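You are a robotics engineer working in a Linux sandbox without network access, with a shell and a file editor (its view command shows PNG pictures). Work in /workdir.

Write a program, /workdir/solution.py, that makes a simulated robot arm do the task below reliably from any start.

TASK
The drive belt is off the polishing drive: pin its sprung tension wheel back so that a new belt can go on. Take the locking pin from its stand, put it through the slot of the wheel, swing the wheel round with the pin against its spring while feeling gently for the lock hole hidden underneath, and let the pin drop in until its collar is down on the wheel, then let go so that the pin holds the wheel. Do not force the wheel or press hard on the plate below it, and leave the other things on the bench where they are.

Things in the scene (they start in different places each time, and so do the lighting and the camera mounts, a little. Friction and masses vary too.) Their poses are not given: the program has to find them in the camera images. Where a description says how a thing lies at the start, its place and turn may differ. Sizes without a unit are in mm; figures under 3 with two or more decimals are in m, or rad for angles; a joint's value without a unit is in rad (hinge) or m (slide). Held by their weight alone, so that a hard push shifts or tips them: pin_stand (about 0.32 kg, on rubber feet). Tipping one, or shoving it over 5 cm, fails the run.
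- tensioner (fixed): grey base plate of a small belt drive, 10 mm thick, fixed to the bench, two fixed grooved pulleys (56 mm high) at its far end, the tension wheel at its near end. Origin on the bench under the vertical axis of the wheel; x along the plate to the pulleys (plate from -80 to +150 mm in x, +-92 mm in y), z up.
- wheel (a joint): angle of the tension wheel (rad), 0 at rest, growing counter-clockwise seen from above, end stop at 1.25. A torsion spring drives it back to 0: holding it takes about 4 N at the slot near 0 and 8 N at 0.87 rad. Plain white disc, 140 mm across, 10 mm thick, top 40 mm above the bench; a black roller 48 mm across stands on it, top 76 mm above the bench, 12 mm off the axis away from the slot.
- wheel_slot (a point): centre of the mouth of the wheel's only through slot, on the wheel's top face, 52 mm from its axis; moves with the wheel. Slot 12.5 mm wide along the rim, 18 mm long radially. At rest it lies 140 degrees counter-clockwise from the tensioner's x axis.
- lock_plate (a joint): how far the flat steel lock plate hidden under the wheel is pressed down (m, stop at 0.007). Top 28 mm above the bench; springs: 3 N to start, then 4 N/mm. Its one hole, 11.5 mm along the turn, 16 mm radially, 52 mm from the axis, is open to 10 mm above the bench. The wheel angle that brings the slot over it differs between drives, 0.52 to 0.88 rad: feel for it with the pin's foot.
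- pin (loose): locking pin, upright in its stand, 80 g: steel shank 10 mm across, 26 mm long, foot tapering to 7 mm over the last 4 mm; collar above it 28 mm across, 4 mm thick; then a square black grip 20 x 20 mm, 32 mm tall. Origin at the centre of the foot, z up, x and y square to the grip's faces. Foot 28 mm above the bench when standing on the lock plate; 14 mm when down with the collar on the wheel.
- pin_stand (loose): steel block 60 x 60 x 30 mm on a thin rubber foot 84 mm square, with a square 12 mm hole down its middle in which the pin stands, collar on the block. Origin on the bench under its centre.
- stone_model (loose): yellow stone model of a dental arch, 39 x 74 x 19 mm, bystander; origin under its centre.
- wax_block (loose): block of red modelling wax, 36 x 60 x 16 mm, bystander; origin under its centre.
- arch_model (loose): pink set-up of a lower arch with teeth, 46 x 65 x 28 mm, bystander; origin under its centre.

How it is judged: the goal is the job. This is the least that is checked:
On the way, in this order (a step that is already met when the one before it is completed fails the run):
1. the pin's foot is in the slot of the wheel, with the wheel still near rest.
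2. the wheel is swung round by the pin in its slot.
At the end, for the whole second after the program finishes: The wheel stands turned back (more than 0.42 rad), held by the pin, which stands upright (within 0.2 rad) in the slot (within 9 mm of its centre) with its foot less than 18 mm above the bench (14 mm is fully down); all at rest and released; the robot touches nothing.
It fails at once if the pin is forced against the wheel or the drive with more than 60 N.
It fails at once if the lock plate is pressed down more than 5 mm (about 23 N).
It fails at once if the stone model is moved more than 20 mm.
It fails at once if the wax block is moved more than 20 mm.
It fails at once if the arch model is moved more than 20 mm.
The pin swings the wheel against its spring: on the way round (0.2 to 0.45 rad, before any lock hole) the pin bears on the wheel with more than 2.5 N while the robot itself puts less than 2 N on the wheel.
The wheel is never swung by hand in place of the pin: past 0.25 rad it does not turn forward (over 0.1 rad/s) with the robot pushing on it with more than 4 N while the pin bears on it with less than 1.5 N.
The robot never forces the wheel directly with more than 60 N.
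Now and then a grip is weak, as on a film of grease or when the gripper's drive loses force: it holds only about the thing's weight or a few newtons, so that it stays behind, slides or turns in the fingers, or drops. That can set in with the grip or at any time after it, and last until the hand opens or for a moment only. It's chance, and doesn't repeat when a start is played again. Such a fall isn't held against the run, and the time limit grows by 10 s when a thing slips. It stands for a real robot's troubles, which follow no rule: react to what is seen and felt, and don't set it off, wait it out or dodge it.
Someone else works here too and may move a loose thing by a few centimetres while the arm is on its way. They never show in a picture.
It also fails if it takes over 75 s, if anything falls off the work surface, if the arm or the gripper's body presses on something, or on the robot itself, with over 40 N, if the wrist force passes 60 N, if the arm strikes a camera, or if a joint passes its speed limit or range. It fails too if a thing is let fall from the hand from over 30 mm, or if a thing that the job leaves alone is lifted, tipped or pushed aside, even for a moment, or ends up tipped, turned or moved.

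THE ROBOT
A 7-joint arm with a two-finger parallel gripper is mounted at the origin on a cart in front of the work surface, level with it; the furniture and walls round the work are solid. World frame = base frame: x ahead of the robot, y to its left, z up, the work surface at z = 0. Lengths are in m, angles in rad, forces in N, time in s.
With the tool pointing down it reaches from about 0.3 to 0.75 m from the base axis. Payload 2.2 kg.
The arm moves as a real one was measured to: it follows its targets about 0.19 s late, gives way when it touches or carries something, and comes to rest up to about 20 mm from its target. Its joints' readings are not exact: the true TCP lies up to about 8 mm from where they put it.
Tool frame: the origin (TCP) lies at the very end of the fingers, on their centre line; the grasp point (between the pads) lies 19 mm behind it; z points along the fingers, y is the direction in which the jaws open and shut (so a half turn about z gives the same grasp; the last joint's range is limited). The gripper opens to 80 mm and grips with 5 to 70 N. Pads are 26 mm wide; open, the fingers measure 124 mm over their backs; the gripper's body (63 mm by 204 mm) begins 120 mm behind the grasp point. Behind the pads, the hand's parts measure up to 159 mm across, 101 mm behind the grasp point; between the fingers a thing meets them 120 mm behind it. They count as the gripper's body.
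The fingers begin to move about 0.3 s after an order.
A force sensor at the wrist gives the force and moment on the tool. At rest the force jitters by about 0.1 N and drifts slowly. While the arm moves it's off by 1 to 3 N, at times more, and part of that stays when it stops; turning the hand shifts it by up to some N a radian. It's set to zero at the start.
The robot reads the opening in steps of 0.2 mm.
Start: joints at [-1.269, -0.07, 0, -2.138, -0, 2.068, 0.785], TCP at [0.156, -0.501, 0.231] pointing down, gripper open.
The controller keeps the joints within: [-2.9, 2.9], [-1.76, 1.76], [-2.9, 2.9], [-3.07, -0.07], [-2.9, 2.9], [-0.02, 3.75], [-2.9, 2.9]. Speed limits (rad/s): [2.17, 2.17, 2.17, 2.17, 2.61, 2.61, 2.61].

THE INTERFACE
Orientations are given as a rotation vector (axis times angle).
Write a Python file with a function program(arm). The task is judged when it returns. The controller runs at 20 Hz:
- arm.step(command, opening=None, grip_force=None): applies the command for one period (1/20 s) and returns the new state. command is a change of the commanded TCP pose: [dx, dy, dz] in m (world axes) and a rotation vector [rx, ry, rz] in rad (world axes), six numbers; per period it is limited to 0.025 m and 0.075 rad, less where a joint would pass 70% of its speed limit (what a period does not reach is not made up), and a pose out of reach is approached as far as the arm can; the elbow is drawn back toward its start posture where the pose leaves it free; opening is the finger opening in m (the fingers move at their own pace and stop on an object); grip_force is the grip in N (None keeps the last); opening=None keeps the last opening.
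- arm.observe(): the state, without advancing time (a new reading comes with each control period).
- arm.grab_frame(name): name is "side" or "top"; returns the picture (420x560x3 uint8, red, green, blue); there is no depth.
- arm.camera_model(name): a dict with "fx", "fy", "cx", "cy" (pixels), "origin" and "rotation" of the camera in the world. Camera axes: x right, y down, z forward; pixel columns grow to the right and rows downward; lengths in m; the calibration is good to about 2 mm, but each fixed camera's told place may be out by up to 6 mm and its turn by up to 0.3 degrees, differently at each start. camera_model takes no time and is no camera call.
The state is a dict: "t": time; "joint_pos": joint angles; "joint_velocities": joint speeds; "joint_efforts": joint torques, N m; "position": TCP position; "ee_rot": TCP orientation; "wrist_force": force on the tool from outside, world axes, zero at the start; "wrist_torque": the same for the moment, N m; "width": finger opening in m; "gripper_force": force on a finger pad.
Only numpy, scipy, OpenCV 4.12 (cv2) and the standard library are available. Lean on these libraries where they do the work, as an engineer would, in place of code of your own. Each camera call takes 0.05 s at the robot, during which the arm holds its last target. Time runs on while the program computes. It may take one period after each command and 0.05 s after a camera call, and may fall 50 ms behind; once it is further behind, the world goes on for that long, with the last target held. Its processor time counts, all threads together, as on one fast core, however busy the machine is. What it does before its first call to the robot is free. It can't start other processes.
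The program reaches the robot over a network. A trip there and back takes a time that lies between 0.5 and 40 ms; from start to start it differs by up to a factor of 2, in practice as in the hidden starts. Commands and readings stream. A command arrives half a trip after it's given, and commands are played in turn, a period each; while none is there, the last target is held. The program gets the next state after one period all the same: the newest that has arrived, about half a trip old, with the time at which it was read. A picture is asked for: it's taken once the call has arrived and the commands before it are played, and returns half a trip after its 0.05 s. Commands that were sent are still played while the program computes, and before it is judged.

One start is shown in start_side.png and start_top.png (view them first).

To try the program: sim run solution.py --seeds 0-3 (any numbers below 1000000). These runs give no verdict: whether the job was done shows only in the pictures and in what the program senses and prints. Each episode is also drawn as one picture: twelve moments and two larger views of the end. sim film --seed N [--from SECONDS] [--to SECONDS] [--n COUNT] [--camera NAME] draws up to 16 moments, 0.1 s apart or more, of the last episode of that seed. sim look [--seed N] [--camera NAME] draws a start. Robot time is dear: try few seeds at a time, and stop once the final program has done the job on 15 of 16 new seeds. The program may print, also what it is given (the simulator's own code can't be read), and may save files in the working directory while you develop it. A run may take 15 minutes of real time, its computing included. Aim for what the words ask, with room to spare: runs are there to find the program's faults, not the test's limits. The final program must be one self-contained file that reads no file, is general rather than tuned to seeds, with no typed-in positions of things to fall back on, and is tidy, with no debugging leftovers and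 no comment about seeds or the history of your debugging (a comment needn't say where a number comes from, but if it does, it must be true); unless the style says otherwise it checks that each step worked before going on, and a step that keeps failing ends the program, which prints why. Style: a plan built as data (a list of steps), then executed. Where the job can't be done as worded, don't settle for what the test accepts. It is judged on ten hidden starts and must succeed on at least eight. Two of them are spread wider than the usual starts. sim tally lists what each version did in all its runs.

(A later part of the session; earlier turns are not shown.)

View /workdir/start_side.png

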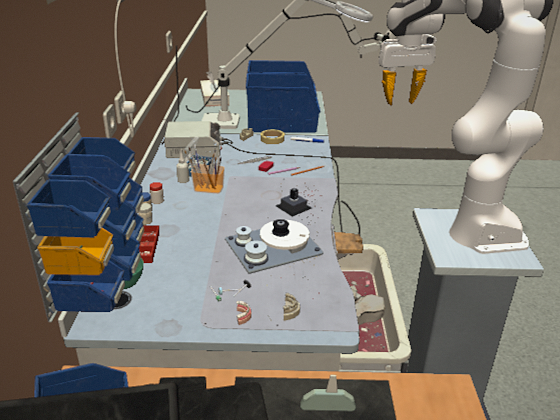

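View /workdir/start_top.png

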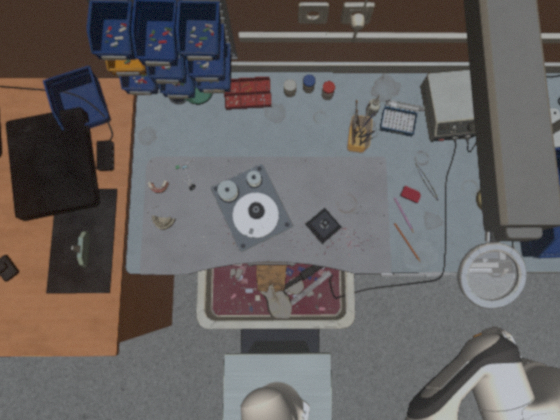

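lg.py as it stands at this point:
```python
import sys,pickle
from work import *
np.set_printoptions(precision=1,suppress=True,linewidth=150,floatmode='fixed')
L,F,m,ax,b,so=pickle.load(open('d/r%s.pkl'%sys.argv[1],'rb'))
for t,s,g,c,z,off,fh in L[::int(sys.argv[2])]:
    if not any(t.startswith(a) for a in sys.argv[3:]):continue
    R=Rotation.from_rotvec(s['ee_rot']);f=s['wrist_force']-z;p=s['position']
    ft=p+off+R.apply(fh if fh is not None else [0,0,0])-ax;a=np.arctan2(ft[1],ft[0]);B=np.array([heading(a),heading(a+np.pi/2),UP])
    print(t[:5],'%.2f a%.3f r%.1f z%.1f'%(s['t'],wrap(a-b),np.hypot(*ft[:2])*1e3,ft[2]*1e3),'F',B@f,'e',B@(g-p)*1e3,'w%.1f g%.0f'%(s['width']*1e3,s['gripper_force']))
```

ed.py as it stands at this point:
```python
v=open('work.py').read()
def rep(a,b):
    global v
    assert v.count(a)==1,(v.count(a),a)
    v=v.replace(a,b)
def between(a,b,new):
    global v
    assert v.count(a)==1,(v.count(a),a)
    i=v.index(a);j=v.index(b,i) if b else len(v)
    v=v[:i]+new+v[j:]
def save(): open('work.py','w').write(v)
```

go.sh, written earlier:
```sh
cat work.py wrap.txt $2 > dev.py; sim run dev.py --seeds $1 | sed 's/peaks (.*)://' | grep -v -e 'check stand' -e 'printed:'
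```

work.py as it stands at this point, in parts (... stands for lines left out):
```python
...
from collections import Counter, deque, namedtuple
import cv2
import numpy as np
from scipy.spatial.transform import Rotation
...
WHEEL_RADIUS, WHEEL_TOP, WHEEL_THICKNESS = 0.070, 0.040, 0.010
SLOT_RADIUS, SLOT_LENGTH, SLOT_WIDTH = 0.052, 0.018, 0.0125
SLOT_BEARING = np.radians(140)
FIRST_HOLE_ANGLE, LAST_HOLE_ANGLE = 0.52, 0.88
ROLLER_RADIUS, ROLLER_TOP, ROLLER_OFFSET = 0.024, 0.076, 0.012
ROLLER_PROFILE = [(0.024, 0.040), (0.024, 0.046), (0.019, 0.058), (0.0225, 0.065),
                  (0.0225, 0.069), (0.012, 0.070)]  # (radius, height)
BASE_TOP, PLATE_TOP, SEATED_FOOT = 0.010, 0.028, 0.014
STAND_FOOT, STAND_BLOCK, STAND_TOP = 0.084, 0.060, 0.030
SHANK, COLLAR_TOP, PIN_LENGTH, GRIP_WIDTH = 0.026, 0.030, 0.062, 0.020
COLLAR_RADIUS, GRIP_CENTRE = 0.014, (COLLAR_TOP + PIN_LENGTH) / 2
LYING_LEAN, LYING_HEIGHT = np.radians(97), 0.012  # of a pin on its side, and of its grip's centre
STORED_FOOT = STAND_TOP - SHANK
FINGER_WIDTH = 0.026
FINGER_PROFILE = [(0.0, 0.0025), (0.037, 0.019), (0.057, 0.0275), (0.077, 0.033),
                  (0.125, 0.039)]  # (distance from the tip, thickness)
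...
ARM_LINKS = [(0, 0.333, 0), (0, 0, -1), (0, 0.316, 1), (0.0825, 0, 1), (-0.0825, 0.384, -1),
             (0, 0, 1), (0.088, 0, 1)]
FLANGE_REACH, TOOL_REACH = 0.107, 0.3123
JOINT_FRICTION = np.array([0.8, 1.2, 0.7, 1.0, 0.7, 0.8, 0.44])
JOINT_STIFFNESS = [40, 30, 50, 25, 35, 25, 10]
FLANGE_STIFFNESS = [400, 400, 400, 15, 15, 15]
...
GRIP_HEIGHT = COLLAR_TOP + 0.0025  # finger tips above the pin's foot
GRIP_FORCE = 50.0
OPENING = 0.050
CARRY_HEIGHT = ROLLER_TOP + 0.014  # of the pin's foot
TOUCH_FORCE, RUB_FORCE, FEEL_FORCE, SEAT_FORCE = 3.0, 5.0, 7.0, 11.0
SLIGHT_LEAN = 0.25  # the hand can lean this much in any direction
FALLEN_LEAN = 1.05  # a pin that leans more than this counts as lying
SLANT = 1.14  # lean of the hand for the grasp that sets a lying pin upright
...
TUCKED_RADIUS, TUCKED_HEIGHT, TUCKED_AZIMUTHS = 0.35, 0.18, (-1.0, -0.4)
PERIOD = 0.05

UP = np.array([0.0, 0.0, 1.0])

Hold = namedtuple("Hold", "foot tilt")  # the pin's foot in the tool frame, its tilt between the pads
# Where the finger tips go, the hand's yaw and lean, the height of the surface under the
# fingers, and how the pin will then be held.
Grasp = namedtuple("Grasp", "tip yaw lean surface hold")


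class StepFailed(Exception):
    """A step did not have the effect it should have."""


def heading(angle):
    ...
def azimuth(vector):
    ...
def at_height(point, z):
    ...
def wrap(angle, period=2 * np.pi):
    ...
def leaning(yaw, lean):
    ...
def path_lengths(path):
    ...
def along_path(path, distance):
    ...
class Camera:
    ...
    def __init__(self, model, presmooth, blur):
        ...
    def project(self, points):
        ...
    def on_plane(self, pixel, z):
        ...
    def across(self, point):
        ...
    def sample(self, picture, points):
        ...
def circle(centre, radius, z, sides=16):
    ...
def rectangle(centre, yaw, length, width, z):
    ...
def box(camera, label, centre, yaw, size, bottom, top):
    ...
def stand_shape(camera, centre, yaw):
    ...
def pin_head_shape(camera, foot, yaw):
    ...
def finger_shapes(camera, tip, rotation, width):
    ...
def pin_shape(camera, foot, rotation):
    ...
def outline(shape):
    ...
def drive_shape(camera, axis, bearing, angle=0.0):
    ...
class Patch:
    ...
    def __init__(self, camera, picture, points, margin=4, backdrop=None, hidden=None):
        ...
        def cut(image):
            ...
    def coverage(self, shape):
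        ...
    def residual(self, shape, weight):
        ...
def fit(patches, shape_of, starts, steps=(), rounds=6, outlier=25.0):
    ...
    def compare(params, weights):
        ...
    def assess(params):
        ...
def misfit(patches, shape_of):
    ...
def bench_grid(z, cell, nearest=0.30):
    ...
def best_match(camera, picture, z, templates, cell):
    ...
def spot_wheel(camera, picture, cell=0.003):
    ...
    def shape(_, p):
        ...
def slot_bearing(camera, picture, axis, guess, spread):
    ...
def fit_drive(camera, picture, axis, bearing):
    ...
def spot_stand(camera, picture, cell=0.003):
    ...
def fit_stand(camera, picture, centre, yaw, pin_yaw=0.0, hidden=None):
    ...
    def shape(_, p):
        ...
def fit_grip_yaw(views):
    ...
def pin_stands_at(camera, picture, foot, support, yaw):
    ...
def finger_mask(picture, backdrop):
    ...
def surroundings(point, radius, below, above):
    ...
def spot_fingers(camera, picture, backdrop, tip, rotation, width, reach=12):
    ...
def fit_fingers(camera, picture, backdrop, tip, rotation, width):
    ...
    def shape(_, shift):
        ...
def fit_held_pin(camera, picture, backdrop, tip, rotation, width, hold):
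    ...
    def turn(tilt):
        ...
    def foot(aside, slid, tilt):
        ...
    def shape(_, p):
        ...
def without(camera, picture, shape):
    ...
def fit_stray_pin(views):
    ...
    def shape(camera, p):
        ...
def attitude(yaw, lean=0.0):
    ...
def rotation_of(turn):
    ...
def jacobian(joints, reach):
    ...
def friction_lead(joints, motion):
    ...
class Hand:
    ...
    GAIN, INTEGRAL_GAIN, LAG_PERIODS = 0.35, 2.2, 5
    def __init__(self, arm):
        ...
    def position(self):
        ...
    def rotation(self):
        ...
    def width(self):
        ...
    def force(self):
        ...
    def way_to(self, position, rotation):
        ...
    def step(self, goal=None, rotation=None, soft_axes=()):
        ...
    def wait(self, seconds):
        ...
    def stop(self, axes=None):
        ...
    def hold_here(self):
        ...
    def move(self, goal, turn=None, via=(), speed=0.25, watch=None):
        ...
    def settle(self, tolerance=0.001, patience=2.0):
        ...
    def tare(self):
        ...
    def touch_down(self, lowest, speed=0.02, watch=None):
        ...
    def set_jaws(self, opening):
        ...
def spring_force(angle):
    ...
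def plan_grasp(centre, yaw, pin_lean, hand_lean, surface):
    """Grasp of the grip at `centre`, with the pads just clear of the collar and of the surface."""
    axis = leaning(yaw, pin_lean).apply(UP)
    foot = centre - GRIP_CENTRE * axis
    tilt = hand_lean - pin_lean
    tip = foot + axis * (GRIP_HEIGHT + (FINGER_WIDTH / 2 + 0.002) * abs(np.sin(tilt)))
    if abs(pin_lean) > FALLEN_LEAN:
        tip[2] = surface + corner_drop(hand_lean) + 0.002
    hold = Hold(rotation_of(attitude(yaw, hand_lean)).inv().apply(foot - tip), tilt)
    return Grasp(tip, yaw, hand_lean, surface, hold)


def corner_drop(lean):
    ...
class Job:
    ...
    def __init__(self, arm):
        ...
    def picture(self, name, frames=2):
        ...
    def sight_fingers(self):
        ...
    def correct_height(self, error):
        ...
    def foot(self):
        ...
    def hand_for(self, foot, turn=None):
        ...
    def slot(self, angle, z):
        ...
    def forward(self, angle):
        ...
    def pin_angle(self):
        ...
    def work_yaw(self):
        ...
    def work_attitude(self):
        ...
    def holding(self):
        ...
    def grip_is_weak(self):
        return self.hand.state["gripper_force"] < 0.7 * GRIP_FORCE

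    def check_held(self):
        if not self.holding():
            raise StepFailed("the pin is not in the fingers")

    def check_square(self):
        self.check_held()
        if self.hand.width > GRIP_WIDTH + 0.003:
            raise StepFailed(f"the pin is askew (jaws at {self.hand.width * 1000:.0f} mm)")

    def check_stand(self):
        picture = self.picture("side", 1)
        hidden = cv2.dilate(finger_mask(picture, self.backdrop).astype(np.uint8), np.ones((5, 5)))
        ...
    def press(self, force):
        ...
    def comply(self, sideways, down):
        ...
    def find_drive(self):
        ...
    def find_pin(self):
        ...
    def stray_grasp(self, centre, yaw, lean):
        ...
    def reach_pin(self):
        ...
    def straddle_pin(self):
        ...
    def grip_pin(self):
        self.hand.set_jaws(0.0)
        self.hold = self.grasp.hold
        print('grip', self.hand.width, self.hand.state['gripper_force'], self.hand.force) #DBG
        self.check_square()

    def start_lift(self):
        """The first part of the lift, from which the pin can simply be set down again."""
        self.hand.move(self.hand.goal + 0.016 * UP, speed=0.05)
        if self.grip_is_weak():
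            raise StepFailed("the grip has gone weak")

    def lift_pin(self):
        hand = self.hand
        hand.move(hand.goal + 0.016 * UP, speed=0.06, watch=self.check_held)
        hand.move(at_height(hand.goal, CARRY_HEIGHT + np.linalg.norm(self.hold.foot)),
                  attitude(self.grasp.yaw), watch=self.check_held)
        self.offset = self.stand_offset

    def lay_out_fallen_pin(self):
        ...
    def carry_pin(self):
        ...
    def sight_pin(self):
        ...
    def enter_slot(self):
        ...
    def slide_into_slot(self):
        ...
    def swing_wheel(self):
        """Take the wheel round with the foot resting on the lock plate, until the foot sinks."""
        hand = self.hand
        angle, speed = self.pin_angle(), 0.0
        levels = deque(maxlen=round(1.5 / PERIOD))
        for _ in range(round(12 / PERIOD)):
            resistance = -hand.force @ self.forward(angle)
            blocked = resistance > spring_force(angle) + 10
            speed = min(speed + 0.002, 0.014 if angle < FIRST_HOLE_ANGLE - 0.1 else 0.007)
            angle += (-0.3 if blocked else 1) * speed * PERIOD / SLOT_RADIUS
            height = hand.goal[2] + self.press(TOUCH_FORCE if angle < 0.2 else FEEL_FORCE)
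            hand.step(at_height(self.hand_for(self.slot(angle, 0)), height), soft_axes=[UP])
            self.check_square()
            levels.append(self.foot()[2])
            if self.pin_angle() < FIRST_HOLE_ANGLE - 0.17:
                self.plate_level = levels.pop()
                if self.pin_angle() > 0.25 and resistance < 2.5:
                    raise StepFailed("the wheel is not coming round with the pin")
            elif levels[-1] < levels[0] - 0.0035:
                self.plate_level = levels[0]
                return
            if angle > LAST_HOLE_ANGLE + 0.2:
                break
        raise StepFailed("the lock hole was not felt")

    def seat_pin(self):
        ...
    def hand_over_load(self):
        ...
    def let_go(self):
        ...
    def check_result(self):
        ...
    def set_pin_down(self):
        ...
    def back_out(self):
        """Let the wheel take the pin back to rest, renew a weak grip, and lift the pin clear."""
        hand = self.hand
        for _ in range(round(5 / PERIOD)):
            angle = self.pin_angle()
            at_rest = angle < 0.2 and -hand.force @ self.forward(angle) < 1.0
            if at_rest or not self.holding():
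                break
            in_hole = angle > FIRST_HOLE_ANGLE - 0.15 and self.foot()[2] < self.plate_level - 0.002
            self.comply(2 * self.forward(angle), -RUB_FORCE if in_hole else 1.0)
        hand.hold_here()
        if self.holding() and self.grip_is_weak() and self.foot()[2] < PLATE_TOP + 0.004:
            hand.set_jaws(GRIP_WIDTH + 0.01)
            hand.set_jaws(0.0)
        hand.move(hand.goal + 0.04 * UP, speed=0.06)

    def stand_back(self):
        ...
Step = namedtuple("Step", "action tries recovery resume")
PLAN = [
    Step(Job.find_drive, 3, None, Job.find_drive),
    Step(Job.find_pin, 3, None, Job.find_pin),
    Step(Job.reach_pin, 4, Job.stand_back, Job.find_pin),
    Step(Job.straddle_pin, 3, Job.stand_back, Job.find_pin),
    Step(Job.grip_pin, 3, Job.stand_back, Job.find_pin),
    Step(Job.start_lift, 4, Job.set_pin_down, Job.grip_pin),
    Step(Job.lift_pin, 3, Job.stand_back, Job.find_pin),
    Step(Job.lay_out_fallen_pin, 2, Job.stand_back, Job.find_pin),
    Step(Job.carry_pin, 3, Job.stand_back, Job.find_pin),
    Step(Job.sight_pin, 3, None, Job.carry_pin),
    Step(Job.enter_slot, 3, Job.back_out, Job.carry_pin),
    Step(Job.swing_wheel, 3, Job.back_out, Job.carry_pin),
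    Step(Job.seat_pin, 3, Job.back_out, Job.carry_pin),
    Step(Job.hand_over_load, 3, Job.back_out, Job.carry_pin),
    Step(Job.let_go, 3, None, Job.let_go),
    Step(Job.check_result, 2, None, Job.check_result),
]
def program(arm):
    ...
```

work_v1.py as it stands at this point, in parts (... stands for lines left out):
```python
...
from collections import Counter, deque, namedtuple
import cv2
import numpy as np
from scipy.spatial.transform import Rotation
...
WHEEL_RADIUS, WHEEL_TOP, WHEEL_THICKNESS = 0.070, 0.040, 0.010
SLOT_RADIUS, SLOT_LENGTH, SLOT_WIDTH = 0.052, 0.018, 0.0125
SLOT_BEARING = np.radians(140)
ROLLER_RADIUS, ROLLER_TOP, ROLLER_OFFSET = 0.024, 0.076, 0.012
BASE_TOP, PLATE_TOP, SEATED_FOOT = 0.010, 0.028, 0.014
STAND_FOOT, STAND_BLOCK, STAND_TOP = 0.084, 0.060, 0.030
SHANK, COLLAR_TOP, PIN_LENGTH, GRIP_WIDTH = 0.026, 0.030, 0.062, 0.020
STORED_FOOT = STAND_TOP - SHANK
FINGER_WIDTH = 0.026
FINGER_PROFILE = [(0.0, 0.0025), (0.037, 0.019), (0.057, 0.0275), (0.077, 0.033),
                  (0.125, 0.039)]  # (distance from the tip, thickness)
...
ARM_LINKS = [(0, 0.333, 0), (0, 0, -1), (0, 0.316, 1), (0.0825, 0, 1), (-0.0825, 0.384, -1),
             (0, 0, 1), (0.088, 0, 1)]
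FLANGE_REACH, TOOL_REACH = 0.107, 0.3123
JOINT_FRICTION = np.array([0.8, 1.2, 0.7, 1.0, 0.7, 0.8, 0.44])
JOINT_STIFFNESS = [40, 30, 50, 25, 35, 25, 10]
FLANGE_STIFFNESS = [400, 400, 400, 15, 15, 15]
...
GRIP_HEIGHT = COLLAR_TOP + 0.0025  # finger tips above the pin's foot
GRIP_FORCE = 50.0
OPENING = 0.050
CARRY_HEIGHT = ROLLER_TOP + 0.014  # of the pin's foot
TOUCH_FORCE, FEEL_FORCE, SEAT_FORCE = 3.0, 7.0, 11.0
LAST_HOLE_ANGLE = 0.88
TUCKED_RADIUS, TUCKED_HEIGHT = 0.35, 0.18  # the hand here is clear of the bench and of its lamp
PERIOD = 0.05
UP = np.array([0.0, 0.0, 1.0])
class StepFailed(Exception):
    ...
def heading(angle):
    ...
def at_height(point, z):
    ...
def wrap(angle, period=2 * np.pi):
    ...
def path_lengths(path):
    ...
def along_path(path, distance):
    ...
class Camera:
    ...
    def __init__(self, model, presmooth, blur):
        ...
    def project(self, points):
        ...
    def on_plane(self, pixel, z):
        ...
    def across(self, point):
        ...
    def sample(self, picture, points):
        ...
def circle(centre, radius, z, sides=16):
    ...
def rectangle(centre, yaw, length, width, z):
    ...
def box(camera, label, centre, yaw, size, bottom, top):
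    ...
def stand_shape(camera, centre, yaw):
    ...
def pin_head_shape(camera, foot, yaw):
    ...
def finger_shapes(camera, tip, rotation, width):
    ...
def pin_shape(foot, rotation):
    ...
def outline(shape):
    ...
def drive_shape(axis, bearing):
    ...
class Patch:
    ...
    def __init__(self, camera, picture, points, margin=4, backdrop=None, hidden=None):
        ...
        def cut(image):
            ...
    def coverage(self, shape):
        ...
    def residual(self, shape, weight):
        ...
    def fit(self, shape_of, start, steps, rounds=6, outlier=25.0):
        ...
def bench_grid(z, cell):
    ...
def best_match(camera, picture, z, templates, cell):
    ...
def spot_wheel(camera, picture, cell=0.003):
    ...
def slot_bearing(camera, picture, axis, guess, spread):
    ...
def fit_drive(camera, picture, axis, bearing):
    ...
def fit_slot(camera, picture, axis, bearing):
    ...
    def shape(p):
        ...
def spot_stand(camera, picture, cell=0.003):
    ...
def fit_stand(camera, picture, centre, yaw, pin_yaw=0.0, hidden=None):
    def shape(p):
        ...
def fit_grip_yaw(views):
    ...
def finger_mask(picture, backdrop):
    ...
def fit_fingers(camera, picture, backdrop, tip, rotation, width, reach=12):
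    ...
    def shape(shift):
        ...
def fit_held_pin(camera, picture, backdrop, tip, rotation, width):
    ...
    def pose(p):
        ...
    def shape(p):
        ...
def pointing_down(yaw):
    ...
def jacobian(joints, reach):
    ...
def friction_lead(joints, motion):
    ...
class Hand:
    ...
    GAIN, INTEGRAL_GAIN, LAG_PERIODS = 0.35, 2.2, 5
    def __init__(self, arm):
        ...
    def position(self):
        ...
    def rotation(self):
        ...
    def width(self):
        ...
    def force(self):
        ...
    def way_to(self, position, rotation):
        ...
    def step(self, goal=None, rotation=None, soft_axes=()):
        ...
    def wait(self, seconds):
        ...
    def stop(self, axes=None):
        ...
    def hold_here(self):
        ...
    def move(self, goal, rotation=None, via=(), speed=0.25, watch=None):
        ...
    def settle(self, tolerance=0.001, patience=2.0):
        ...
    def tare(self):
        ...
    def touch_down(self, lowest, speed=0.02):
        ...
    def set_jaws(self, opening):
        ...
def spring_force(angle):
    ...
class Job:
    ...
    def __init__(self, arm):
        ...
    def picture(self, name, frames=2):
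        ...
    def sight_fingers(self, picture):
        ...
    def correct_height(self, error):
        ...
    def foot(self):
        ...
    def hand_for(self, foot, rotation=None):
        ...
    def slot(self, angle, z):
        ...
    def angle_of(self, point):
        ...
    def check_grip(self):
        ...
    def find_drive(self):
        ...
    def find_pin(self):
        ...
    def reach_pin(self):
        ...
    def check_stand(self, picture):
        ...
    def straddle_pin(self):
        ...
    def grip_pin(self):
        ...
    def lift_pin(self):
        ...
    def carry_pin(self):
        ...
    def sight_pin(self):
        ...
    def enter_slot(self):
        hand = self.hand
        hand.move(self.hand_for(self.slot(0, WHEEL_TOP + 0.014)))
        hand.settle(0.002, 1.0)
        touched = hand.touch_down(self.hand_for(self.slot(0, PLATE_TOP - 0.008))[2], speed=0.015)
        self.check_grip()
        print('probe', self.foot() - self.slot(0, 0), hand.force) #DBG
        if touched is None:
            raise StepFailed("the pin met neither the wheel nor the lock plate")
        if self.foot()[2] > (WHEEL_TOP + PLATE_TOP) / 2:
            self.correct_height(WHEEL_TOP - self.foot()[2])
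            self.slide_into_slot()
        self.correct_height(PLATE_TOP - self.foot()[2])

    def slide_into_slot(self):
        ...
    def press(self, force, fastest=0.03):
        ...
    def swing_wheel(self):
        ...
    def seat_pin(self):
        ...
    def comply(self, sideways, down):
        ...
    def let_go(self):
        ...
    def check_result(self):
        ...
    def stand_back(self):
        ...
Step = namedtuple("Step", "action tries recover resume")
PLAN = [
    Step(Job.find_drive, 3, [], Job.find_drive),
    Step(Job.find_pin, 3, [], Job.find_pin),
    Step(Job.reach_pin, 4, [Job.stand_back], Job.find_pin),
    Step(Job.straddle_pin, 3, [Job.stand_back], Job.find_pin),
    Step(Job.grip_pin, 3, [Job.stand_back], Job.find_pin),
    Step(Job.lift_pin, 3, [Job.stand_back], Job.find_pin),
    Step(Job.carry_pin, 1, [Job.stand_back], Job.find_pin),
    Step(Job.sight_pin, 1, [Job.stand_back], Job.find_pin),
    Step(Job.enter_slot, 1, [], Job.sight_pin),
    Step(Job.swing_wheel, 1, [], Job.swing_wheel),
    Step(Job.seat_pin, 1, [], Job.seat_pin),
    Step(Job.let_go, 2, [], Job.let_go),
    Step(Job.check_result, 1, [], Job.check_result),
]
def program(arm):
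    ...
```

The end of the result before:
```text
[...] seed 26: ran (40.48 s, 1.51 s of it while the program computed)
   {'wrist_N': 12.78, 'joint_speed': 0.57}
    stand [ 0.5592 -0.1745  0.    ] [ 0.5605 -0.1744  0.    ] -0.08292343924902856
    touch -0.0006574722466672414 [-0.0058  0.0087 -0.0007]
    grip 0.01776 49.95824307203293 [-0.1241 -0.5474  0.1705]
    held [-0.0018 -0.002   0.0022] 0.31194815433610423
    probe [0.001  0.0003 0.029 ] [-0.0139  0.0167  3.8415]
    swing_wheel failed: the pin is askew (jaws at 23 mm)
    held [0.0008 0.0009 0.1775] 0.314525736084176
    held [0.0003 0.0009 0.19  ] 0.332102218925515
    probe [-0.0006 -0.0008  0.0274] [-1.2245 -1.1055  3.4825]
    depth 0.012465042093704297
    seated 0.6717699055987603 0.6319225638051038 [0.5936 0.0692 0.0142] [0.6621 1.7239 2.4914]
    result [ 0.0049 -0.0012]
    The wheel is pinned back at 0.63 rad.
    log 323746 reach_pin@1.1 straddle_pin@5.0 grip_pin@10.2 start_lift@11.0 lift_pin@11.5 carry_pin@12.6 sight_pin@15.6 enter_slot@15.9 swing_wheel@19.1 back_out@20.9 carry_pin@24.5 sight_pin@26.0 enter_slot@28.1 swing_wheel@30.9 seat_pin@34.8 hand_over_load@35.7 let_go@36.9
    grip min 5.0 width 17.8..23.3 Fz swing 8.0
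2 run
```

```bash
cd /workdir; python3 lg.py 327863 3 back | cut -c1-110; python3 lg.py 329542 4 strad grip start lift | tail -34;  cat > fr.py <<'E'
import sys,pickle
from work import *
Rw=[]
for n in sys.argv[1:]:
  L,F,m,ax,b,so=pickle.load(open('d/r%s.pkl'%n,'rb'));S=Camera(m['side'],.7,.6);S.origin=so;T=Camera(m['top'],.3,.8)
  A=[];lt=None
  for t,c,im,o in F:
    if o['t']>25 and (t,c)!=lt:
        u=(S if c=='side' else T).project(ax+.05*heading(b)+.07*UP).astype(int);A.append(cv2.resize(im[u[1]-28:u[1]+28,u[0]-28:u[0]+28],None,fx=8,fy=8,interpolation=cv2.INTER_CUBIC))
    lt=(t,c)
  Rw.append(np.hstack(A[:4]))
cv2.imwrite('t.png',np.vstack(Rw)[...,::-1])
E
python3 fr.py 329542 344726
```

View /workdir/t.png

```text
back_ 22.02 a0.331 r50.6 z28.5 F [-0.5 -5.1  6.5] e [  0.8  -0.1 -11.4] w24.2 g6
back_ 22.17 a0.299 r51.3 z28.7 F [-0.8 -4.0  4.4] e [-0.2 -2.7 -8.0] w23.3 g6
back_ 22.32 a0.267 r51.6 z29.2 F [-0.7 -3.7  2.0] e [-0.9 -4.6 -6.2] w23.1 g5
back_ 22.47 a0.231 r52.2 z29.4 F [-0.5 -3.9  0.9] e [-1.5 -6.2 -5.7] w22.9 g5
back_ 22.62 a0.187 r52.0 z29.4 F [-0.2 -3.2  2.0] e [-1.3 -7.3 -5.7] w22.6 g5
back_ 22.77 a0.146 r51.8 z29.5 F [-0.6 -2.5  2.0] e [-1.0 -8.3 -5.1] w22.4 g5
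back_ 22.92 a0.139 r52.3 z29.7 F [-0.7 -1.9  1.0] e [ -1.6 -10.5  -4.7] w22.0 g5
back_ 23.07 a0.127 r52.1 z29.7 F [-0.4 -1.3  1.6] e [ -1.7 -12.1  -4.6] w21.8 g5
back_ 23.22 a0.123 r52.2 z29.7 F [-0.6 -0.8  1.4] e [ -2.0 -13.9  -4.3] w21.5 g5
back_ 23.37 a0.068 r53.2 z30.2 F [ 0.3 -0.3  0.6] e [-1.2  2.8 -0.5] w18.2 g49
back_ 23.52 a0.069 r53.3 z30.0 F [-0.1 -0.5  3.4] e [-1.2  2.8 -0.3] w18.2 g49
back_ 23.67 a0.080 r53.2 z29.6 F [ 0.1 -0.1  1.0] e [-1.0  2.2  0.2] w27.5 g0
back_ 23.82 a0.094 r52.8 z29.1 F [0.4 0.3 0.9] e [-0.6  1.5  0.6] w30.0 g0
back_ 23.97 a0.098 r52.6 z29.1 F [ 0.1 -0.1  0.8] e [-0.4  1.3  0.6] w30.0 g0
back_ 24.12 a0.100 r52.5 z29.1 F [-0.1  0.1  0.8] e [-0.3  1.2  0.6] w30.0 g0
back_ 24.27 a0.103 r52.3 z29.1 F [-0.1  0.3  0.7] e [-0.1  1.1  0.6] w28.4 g0
back_ 24.42 a0.107 r52.1 z29.1 F [0.1 0.2 0.8] e [0.1 0.9 0.6] w15.1 g0
back_ 24.57 a0.109 r52.0 z29.1 F [0.0 0.2 0.7] e [0.2 0.8 0.6] w1.8 g0
back_ 24.72 a0.109 r51.9 z29.1 F [0.2 0.2 0.6] e [0.3 0.7 0.6] w0.4 g0
back_ 24.87 a0.110 r51.9 z29.1 F [0.0 0.0 0.9] e [0.3 0.7 1.7] w0.4 g0
back_ 25.02 a0.140 r53.3 z28.6 F [-0.2 -0.2  0.9] e [-1.0 -0.8  7.4] w0.4 g0
back_ 25.17 a0.176 r55.2 z29.7 F [0.1 0.2 0.3] e [-2.8 -2.4 14.1] w0.4 g0
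back_ 25.32 a0.148 r53.5 z37.1 F [ 0.1 -0.3  0.5] e [-1.1 -1.0 15.7] w0.4 g0
back_ 25.47 a0.115 r51.8 z48.2 F [-0.0  0.1  0.6] e [ 0.5  0.6 12.8] w0.4 g0
back_ 25.62 a0.118 r51.9 z58.5 F [-0.1  0.1  0.1] e [0.4 0.4 8.8] w0.4 g0
back_ 25.77 a0.126 r52.3 z66.1 F [-0.1  0.1  0.5] e [-0.1 -0.1  3.7] w0.4 g0
strad 34.84 a0.062 r60.3 z81.3 F [-0.3  0.1  1.2] e [ 2.1 -0.8 -5.0] w50.0 g0
strad 35.04 a0.051 r62.5 z77.7 F [ 0.1 -0.2  0.7] e [  2.5  -1.1 -11.0] w50.0 g0
strad 35.24 a0.059 r64.9 z68.2 F [-0.8  0.3  0.8] e [ 0.4 -1.7 -2.2] w50.0 g0
strad 35.44 a0.054 r66.6 z63.6 F [ 0.8 -0.1 -0.2] e [-1.1 -1.4  1.0] w50.0 g0
strad 35.64 a0.039 r66.1 z64.0 F [ 0.7  0.1 -0.1] e [-0.7 -0.4 -5.0] w50.0 g0
strad 35.84 a0.041 r64.3 z61.1 F [0.1 0.3 0.6] e [ 1.0 -0.6 -7.7] w50.0 g0
strad 36.04 a0.038 r64.6 z54.1 F [ 0.6  0.2 -0.2] e [ 0.7 -0.4 -6.3] w50.0 g0
strad 36.24 a0.035 r65.3 z47.1 F [ 0.2 -0.0 -0.2] e [ 0.1 -0.2 -4.9] w50.0 g0
strad 36.44 a0.037 r64.9 z41.9 F [0.4 0.0 0.6] e [ 0.5 -0.3 -5.3] w50.0 g0
strad 36.64 a0.039 r64.6 z37.0 F [ 0.1 -0.2  0.0] e [ 0.8 -0.4 -6.0] w50.0 g0
strad 36.84 a0.040 r64.9 z31.2 F [ 0.2 -0.0 -0.6] e [ 0.4 -0.5 -5.8] w50.0 g0
strad 37.04 a0.044 r65.4 z25.3 F [ 0.2  0.2 -0.3] e [-0.1 -0.8 -5.5] w50.0 g0
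strad 37.24 a0.040 r65.6 z19.9 F [ 0.5 -0.6 -0.2] e [-0.2 -0.5 -5.7] w50.0 g0
strad 37.44 a0.028 r65.7 z14.5 F [-0.2 -0.3  0.4] e [-0.4  0.3 -5.9] w50.0 g0
strad 37.64 a0.024 r66.2 z8.7 F [ 0.7 -0.1  0.1] e [-0.8  0.6 -5.7] w50.0 g0
strad 37.84 a-0.113 r71.6 z12.6 F [2.9 2.3 7.1] e [-0.3  1.1  0.2] w50.0 g4
strad 38.04 a-0.120 r71.4 z14.0 F [1.6 1.2 1.7] e [-0.6  2.2  1.7] w50.0 g1
strad 38.24 a-0.116 r71.3 z15.1 F [ 0.8 -0.2  0.3] e [-2.7  4.8  4.6] w50.0 g0
strad 38.44 a-0.081 r69.1 z17.4 F [ 1.4 -0.2 -0.2] e [-2.7  5.5  6.2] w50.0 g0
strad 38.64 a-0.019 r65.4 z22.4 F [ 0.1 -0.1  0.7] e [-0.0  3.2  3.5] w50.0 g0
strad 38.84 a0.026 r64.3 z26.5 F [0.1 0.2 0.1] e [ 1.0  0.4 -0.4] w50.0 g0
grip_ 39.04 a0.021 r65.6 z27.1 F [ 0.4 -0.2  0.1] e [-0.3  0.7 -1.1] w50.0 g0
grip_ 39.24 a0.019 r65.8 z27.1 F [0.5 0.0 0.1] e [-0.5  0.8 -1.1] w50.0 g0
grip_ 39.44 a0.033 r64.7 z27.1 F [ 0.4 -0.1  0.0] e [ 0.6 -0.1 -1.0] w40.0 g0
grip_ 39.64 a-0.002 r67.0 z27.3 F [ 0.9 -3.6  0.9] e [-1.7  2.1 -1.2] w20.2 g7
grip_ 39.84 a-0.008 r67.0 z27.4 F [ 2.4 -1.8  1.3] e [-1.7  2.5 -1.4] w18.2 g50
start 40.04 a-0.094 r57.3 z26.8 F [ 1.9 -1.5  1.5] e [-2.0  2.3  4.2] w18.2 g50
start 40.24 a-0.081 r57.3 z28.5 F [ 0.9 -2.2 -0.9] e [-1.8  1.7 11.2] w18.2 g50
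lift_ 40.44 a-0.027 r56.6 z35.2 F [ 0.7 -1.0 -0.6] e [-1.0 -1.0  8.1] w18.2 g50
lift_ 40.64 a0.010 r54.6 z42.5 F [ 0.2 -0.3 -0.7] e [ 0.8 -2.9 10.6] w18.2 g50
lift_ 40.84 a-0.015 r55.0 z51.0 F [ 0.3  0.4 -0.6] e [ 0.5 -1.6  7.0] w18.2 g50
lift_ 41.04 a0.009 r56.1 z57.4 F [ 0.5  0.7 -1.6] e [-0.4 -2.8 14.3] w18.2 g50
lift_ 41.24 a0.121 r57.7 z68.3 F [ 0.4  0.3 -0.5] e [-0.4 -7.9 21.6] w18.2 g50
lift_ 41.44 a0.116 r60.0 z89.9 F [0.2 0.8 0.5] e [ 0.5 -6.6  8.4] w18.2 g50
```

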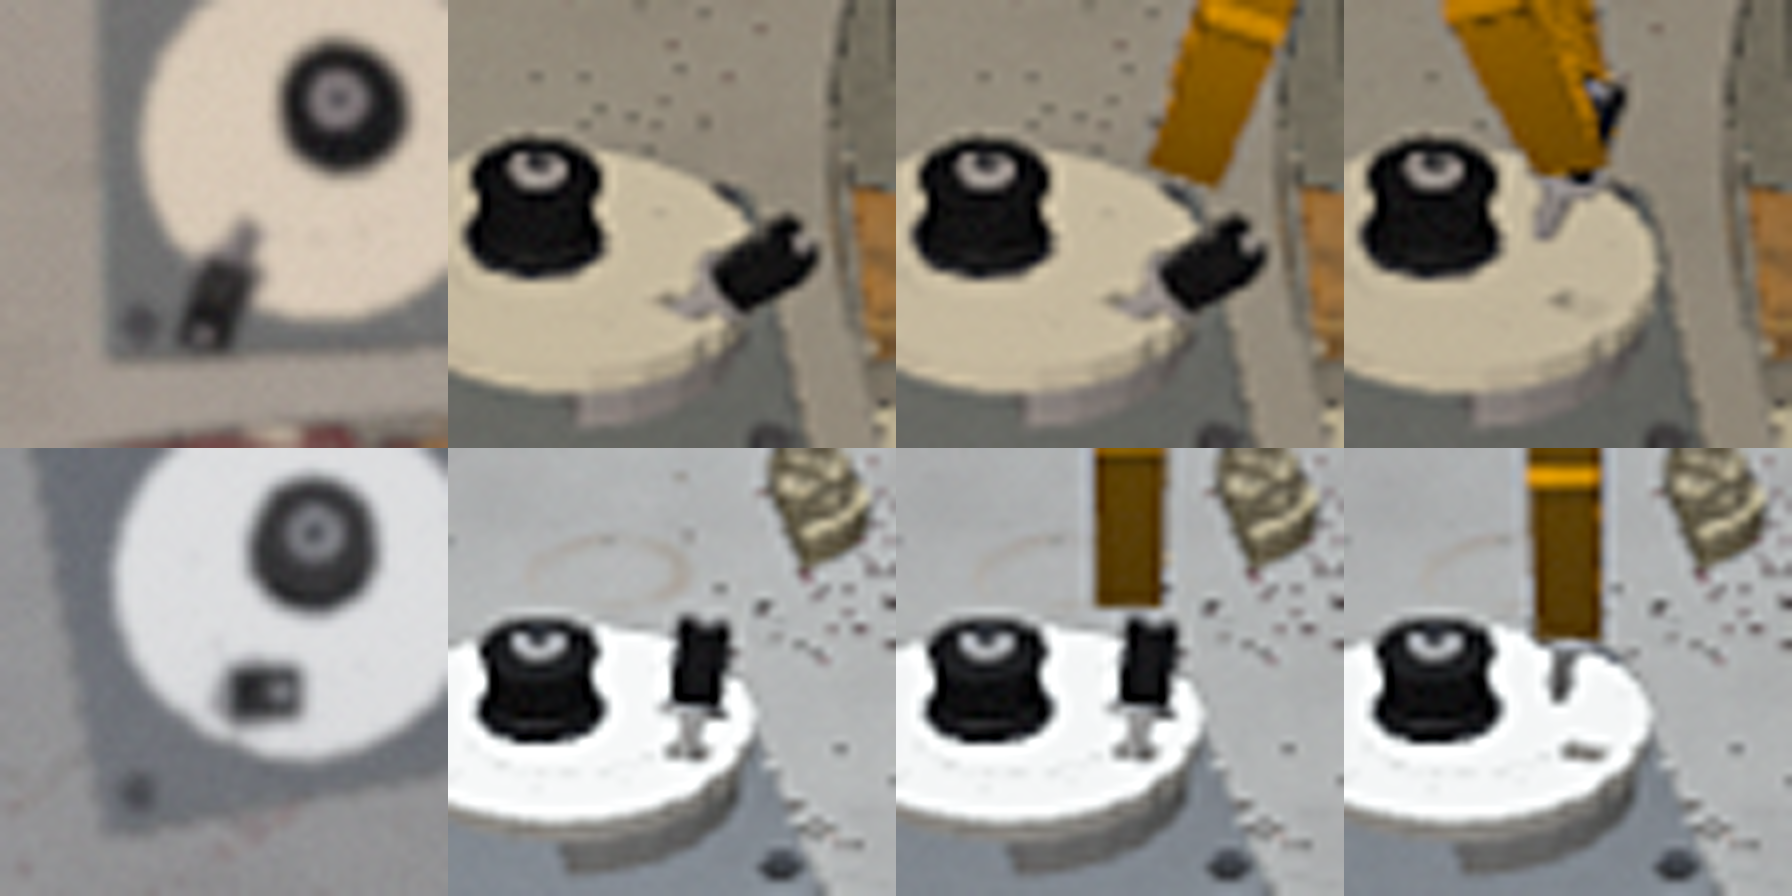

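```bash
cd /workdir; python3 - <<'E'
from ed import *
rep('''        self.hand.move(self.hand.goal + 0.016 * UP, speed=0.05)
''','''        self.hand.move(self.hand.goal + 0.016 * self.grasp.way_out, speed=0.05)
''')
rep("hand.move(hand.goal + 0.016 * UP, speed=0.06, watch","hand.move(hand.goal + 0.016 * self.grasp.way_out, speed=0.06, watch")
rep('''# fingers, and how the pin will then be held.
Grasp = namedtuple("Grasp", "tip yaw lean surface hold")''','''# fingers, how the pin will then be held, and the direction in which it comes free.
Grasp = namedtuple("Grasp", "tip yaw lean surface hold way_out")''')
rep('''    if abs(pin_lean) > FALLEN_LEAN:
''','''    lying = abs(pin_lean) > FALLEN_LEAN
    if lying:
''')
rep("surface, hold)","surface, hold, UP if lying else axis)")
rep('''watch=self.check_held)
        self.offset = self.stand_offset
''','''watch=self.check_held)
        self.offset, self.backdrop = self.stand_offset, self.bare[1]
''')
rep('''            hand.set_jaws(GRIP_WIDTH + 0.01)
''','''            hand.opening = hand.width + 0.01
            hand.wait(0.1)  # too short for the pin to topple
''')
rep('''    def check_square(self):
        self.check_held()
        if self.hand.width > GRIP_WIDTH + 0.003:''','''    def check_square(self, play=0.003):
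        self.check_held()
        if self.hand.width > GRIP_WIDTH + play:''')
rep('''            self.check_square()
            levels''','''            self.check_square(play=0.009)
            levels''')
rep('''        if touched is None:
            raise StepFailed("the pin met neither''','''        if touched is None:
            raise StepFailed("the pin met neither''')
save()
E
F='grep -v -e stands -e drawn -e drive -e offset -e touch'; sh go.sh 23-24 f_left.txt | $F;  sh go.sh 25-27 f_weak.txt | $F
```

```text
seed 23: ran (75.88 s, 2.8 s of it while the program computed)
   {'wrist_N': 17.79, 'joint_speed': 0.66}
    stand [0.5936 0.3753 0.    ] [0.5904 0.3756 0.    ] -1.5064474925391926
    grip 0.01776 49.98933255672455 [-0.1982 -0.0708  0.4079]
    held [ 0.0022 -0.0007 -0.0144] 0.24795471443940592
    probe [-0.0001 -0.0006  0.0265] [-1.7203 -0.7646  3.7786]
    swing_wheel failed: the pin is askew (jaws at 33 mm)
    sight_pin failed: the pin is not in the fingers
    carry_pin failed: the pin is not in the fingers
    stand [0.5936 0.3753 0.    ] [0.5903 0.3757 0.    ] -0.033349331896003864
    stray [0.468 0.134 0.058] [0.4616 0.1409 0.0634 2.3539 0.6881] 0.21244620479200188
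    grip 0.017982 50.48267388834091 [-0.7629  1.9889  1.8356]
    held [ 0.0025 -0.0041  0.5833] 0.4066465790068299
    held [ 0.0009 -0.0002  0.5786] 0.3806392481111967
    probe [0.     0.0001 0.0371] [ 0.5007 -0.3178  4.8398]
    slid in [-0.0013  0.0001  0.0272]
    swing_wheel failed: the lock hole was not felt
    held [-0.0008 -0.0001  0.5827] 0.44093729291144645
    probe [-0.0011 -0.0006  0.027 ] [0.4723 0.1482 4.4206]
    depth 0.012656886106567358
    seated 0.8391950780185446 0.79542323174344 [0.4734 0.0927 0.0145] [-0.6345  1.573   3.836 ]
    result [0.0039 0.0011]
    The wheel is pinned back at 0.80 rad.
    log 329542 reach_pin@1.2 straddle_pin@6.8 grip_pin@11.0 start_lift@11.9 lift_pin@12.4 carry_pin@13.5 sight_pin@16.8 enter_slot@17.1 swing_wheel@19.9 back_out@22.4 carry_pin@27.9 stand_back@28.8 reach_pin@32.1 straddle_pin@34.5 grip_pin@38.8 start_lift@39.7 lift_pin@40.2 carry_pin@41.3 sight_pin@43.2 enter_slot@45.6 swing_wheel@49.3 back_out@55.9 carry_pin@60.5 sight_pin@61.9 enter_slot@62.3 swing_wheel@65.3 seat_pin@70.5 hand_over_load@71.3 let_go@72.3
    grip min 0.0 width 0.7..45.1 Fz swing 9.1
seed 24: ran (57.68 s, 2.98 s of it while the program computed)
   {'wrist_N': 11.7, 'joint_speed': 0.7}
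    stand [0.4794 0.4104 0.    ] [0.4805 0.4127 0.    ] -1.3964377895690658
    grip 0.01776 49.99414086341858 [-0.1295  0.4474 -0.4361]
    held [ 0.0021 -0.0007  0.0297] 0.18913477214525456
    probe [-0.0001 -0.0002  0.0269] [-0.9402 -0.6324  4.1332]
    swing_wheel failed: the pin is askew (jaws at 33 mm)
    sight_pin failed: the pin is not in the fingers
    carry_pin failed: the pin is not in the fingers
    stand [0.4793 0.4104 0.    ] [0.4805 0.4128 0.    ] -0.09289815658979128
    stray [ 0.568 -0.018  0.066] [ 0.5684 -0.0154  0.0703  4.5713  0.4139] 0.2493296946186357
    grip 0.017982 51.1877035262296 [-0.5948  4.4495  3.2713]
    held [ 0.0036 -0.0027  0.1843] 0.29625216598433257
    held [-0.0003  0.0008  0.2043] 0.3411686149887315
    probe [-0.0008 -0.0006  0.0272] [-1.4331 -1.3204  3.7453]
    depth 0.012760526906892704
    seated 0.6339367410969547 0.5953591229707555 [ 0.5658 -0.0357  0.014 ] [-0.6942  1.8241  3.3847]
    result [ 0.0041 -0.0009]
    The wheel is pinned back at 0.60 rad.
    log 344726 reach_pin@1.3 straddle_pin@6.9 grip_pin@10.7 start_lift@11.5 lift_pin@12.0 carry_pin@13.2 sight_pin@17.2 enter_slot@17.6 swing_wheel@20.3 back_out@22.8 carry_pin@27.7 stand_back@28.8 reach_pin@32.3 straddle_pin@34.9 grip_pin@39.7 start_lift@40.5 lift_pin@41.0 carry_pin@42.0 sight_pin@43.7 enter_slot@45.9 swing_wheel@48.8 seat_pin@52.4 hand_over_load@53.1 let_go@54.1
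    grip min 0.0 width 0.4..45.1 Fz swing 8.7
2 run
seed 25: stopped at 75.00 s: out of time (75.0 s, 2.28 s of it while the program computed)
   {'wrist_N': 9.09, 'joint_speed': 0.64}
    stand [0.5644 0.2582 0.    ] [0.5661 0.2596 0.    ] -0.14554843965430853
    grip 0.01776 49.972127079963684 [ 0.2734 -0.0275 -0.7557]
    held [-0.001  -0.0021  0.0069] 0.35325584382766567
    probe [0.0007 0.0001 0.0289] [-0.4528  0.0973  3.3204]
    swing_wheel failed: the pin is askew (jaws at 29 mm)
    held [0.0046 0.0066 0.1021] 0.3448822514884809
    probe [ 0.0005 -0.0003  0.0295] [-0.4926 -0.1715  3.386 ]
    swing_wheel failed: the pin is not in the fingers
    carry_pin failed: the pin is not in the fingers
    stand [0.5641 0.2591 0.    ] [0.5661 0.2611 0.    ] -0.13130536868297904
    stray [0.576 0.01  0.05 ] [0.5731 0.0072 0.0507 4.3222 1.7479] 0.11855222795398407
    grip 0.017538 49.95254874229431 [0.2829 0.0351 0.8493]
    grip 0.01776 48.75148809864186 [ 0.0638 -0.2969 -0.2199]
    held [ 0.0011  0.0014 -0.4162] 0.2631751631140871
    probe [0.001  0.0013 0.0424] [-0.5426  0.5749  3.4494]
seed 26: stopped at 75.00 s: out of time (75.0 s, 2.06 s of it while the program computed)
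   {'wrist_N': 9.61, 'joint_speed': 0.57}
    stand [ 0.5592 -0.1745  0.    ] [ 0.5605 -0.1744  0.    ] -0.0746577705196787
    grip 0.01776 49.95916575193405 [-0.1317 -0.5303  0.1897]
    held [-0.0023 -0.002  -0.0076] 0.31922669076014415
    probe [0.001  0.0003 0.029 ] [-0.1755  0.1213  3.4846]
    swing_wheel failed: the pin is askew (jaws at 29 mm)
    held [0.0035 0.0078 0.1197] 0.3157378003621518
    probe [ 0.0005 -0.0006  0.0394] [-0.8654 -0.2834  3.8417]
    slid in [-0.0024  0.0002  0.0274]
    swing_wheel failed: the pin is not in the fingers
    carry_pin failed: the pin is not in the fingers
    stand [ 0.5578 -0.1716  0.    ] [ 0.5592 -0.1712  0.    ] -1.5420362023531098
    stray [0.596 0.058 0.042] [0.5932 0.0594 0.0499 4.4897 1.7559] 0.1029353257789463
    grip 0.01776 49.99663884299782 [-0.1585 -0.2092  0.1907]
    grip 0.017538 49.837807416915894 [-0.0415  0.0632 -0.9469]
    held [ 0.0006 -0.0043 -0.4907] 0.2856045624393498
seed 27: ran (43.14 s, 1.22 s of it while the program computed)
   {'wrist_N': 12.26, 'joint_speed': 0.58}
    stand [ 0.5583 -0.2173  0.    ] [ 0.556  -0.2164  0.    ] -0.2660806587546809
    grip 0.01776 49.94630992412567 [-0.4962 -0.5845 -0.2467]
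    held [-0.0006  0.      0.0139] 0.19624747914768179
    probe [ 0.0001 -0.      0.0267] [-1.0054 -0.3459  4.0141]
    swing_wheel failed: the pin is askew (jaws at 29 mm)
    held [ 0.0046  0.0038 -0.0127] 0.2242164451218256
    probe [ 0.0009 -0.0009  0.0394] [-0.92   -0.3936  3.7057]
    slid in [-0.004  -0.0021  0.0286]
    depth 0.01186320693489197
    seated 0.627010349392445 0.5821593989544205 [0.5723 0.0793 0.0167] [-0.6181  1.6832  3.8383]
    result [0.0056 0.0013]
    The wheel is pinned back at 0.58 rad.
    log 331810 reach_pin@1.1 straddle_pin@5.1 grip_pin@9.8 start_lift@10.7 lift_pin@11.2 carry_pin@12.3 sight_pin@15.6 enter_slot@15.8 swing_wheel@19.2 back_out@22.2 carry_pin@27.2 sight_pin@28.4 enter_slot@28.8 swing_wheel@33.9 seat_pin@37.7 hand_over_load@38.6 let_go@39.6
    grip min 5.0 width 16.7..29.1 Fz swing 8.9
3 run
```

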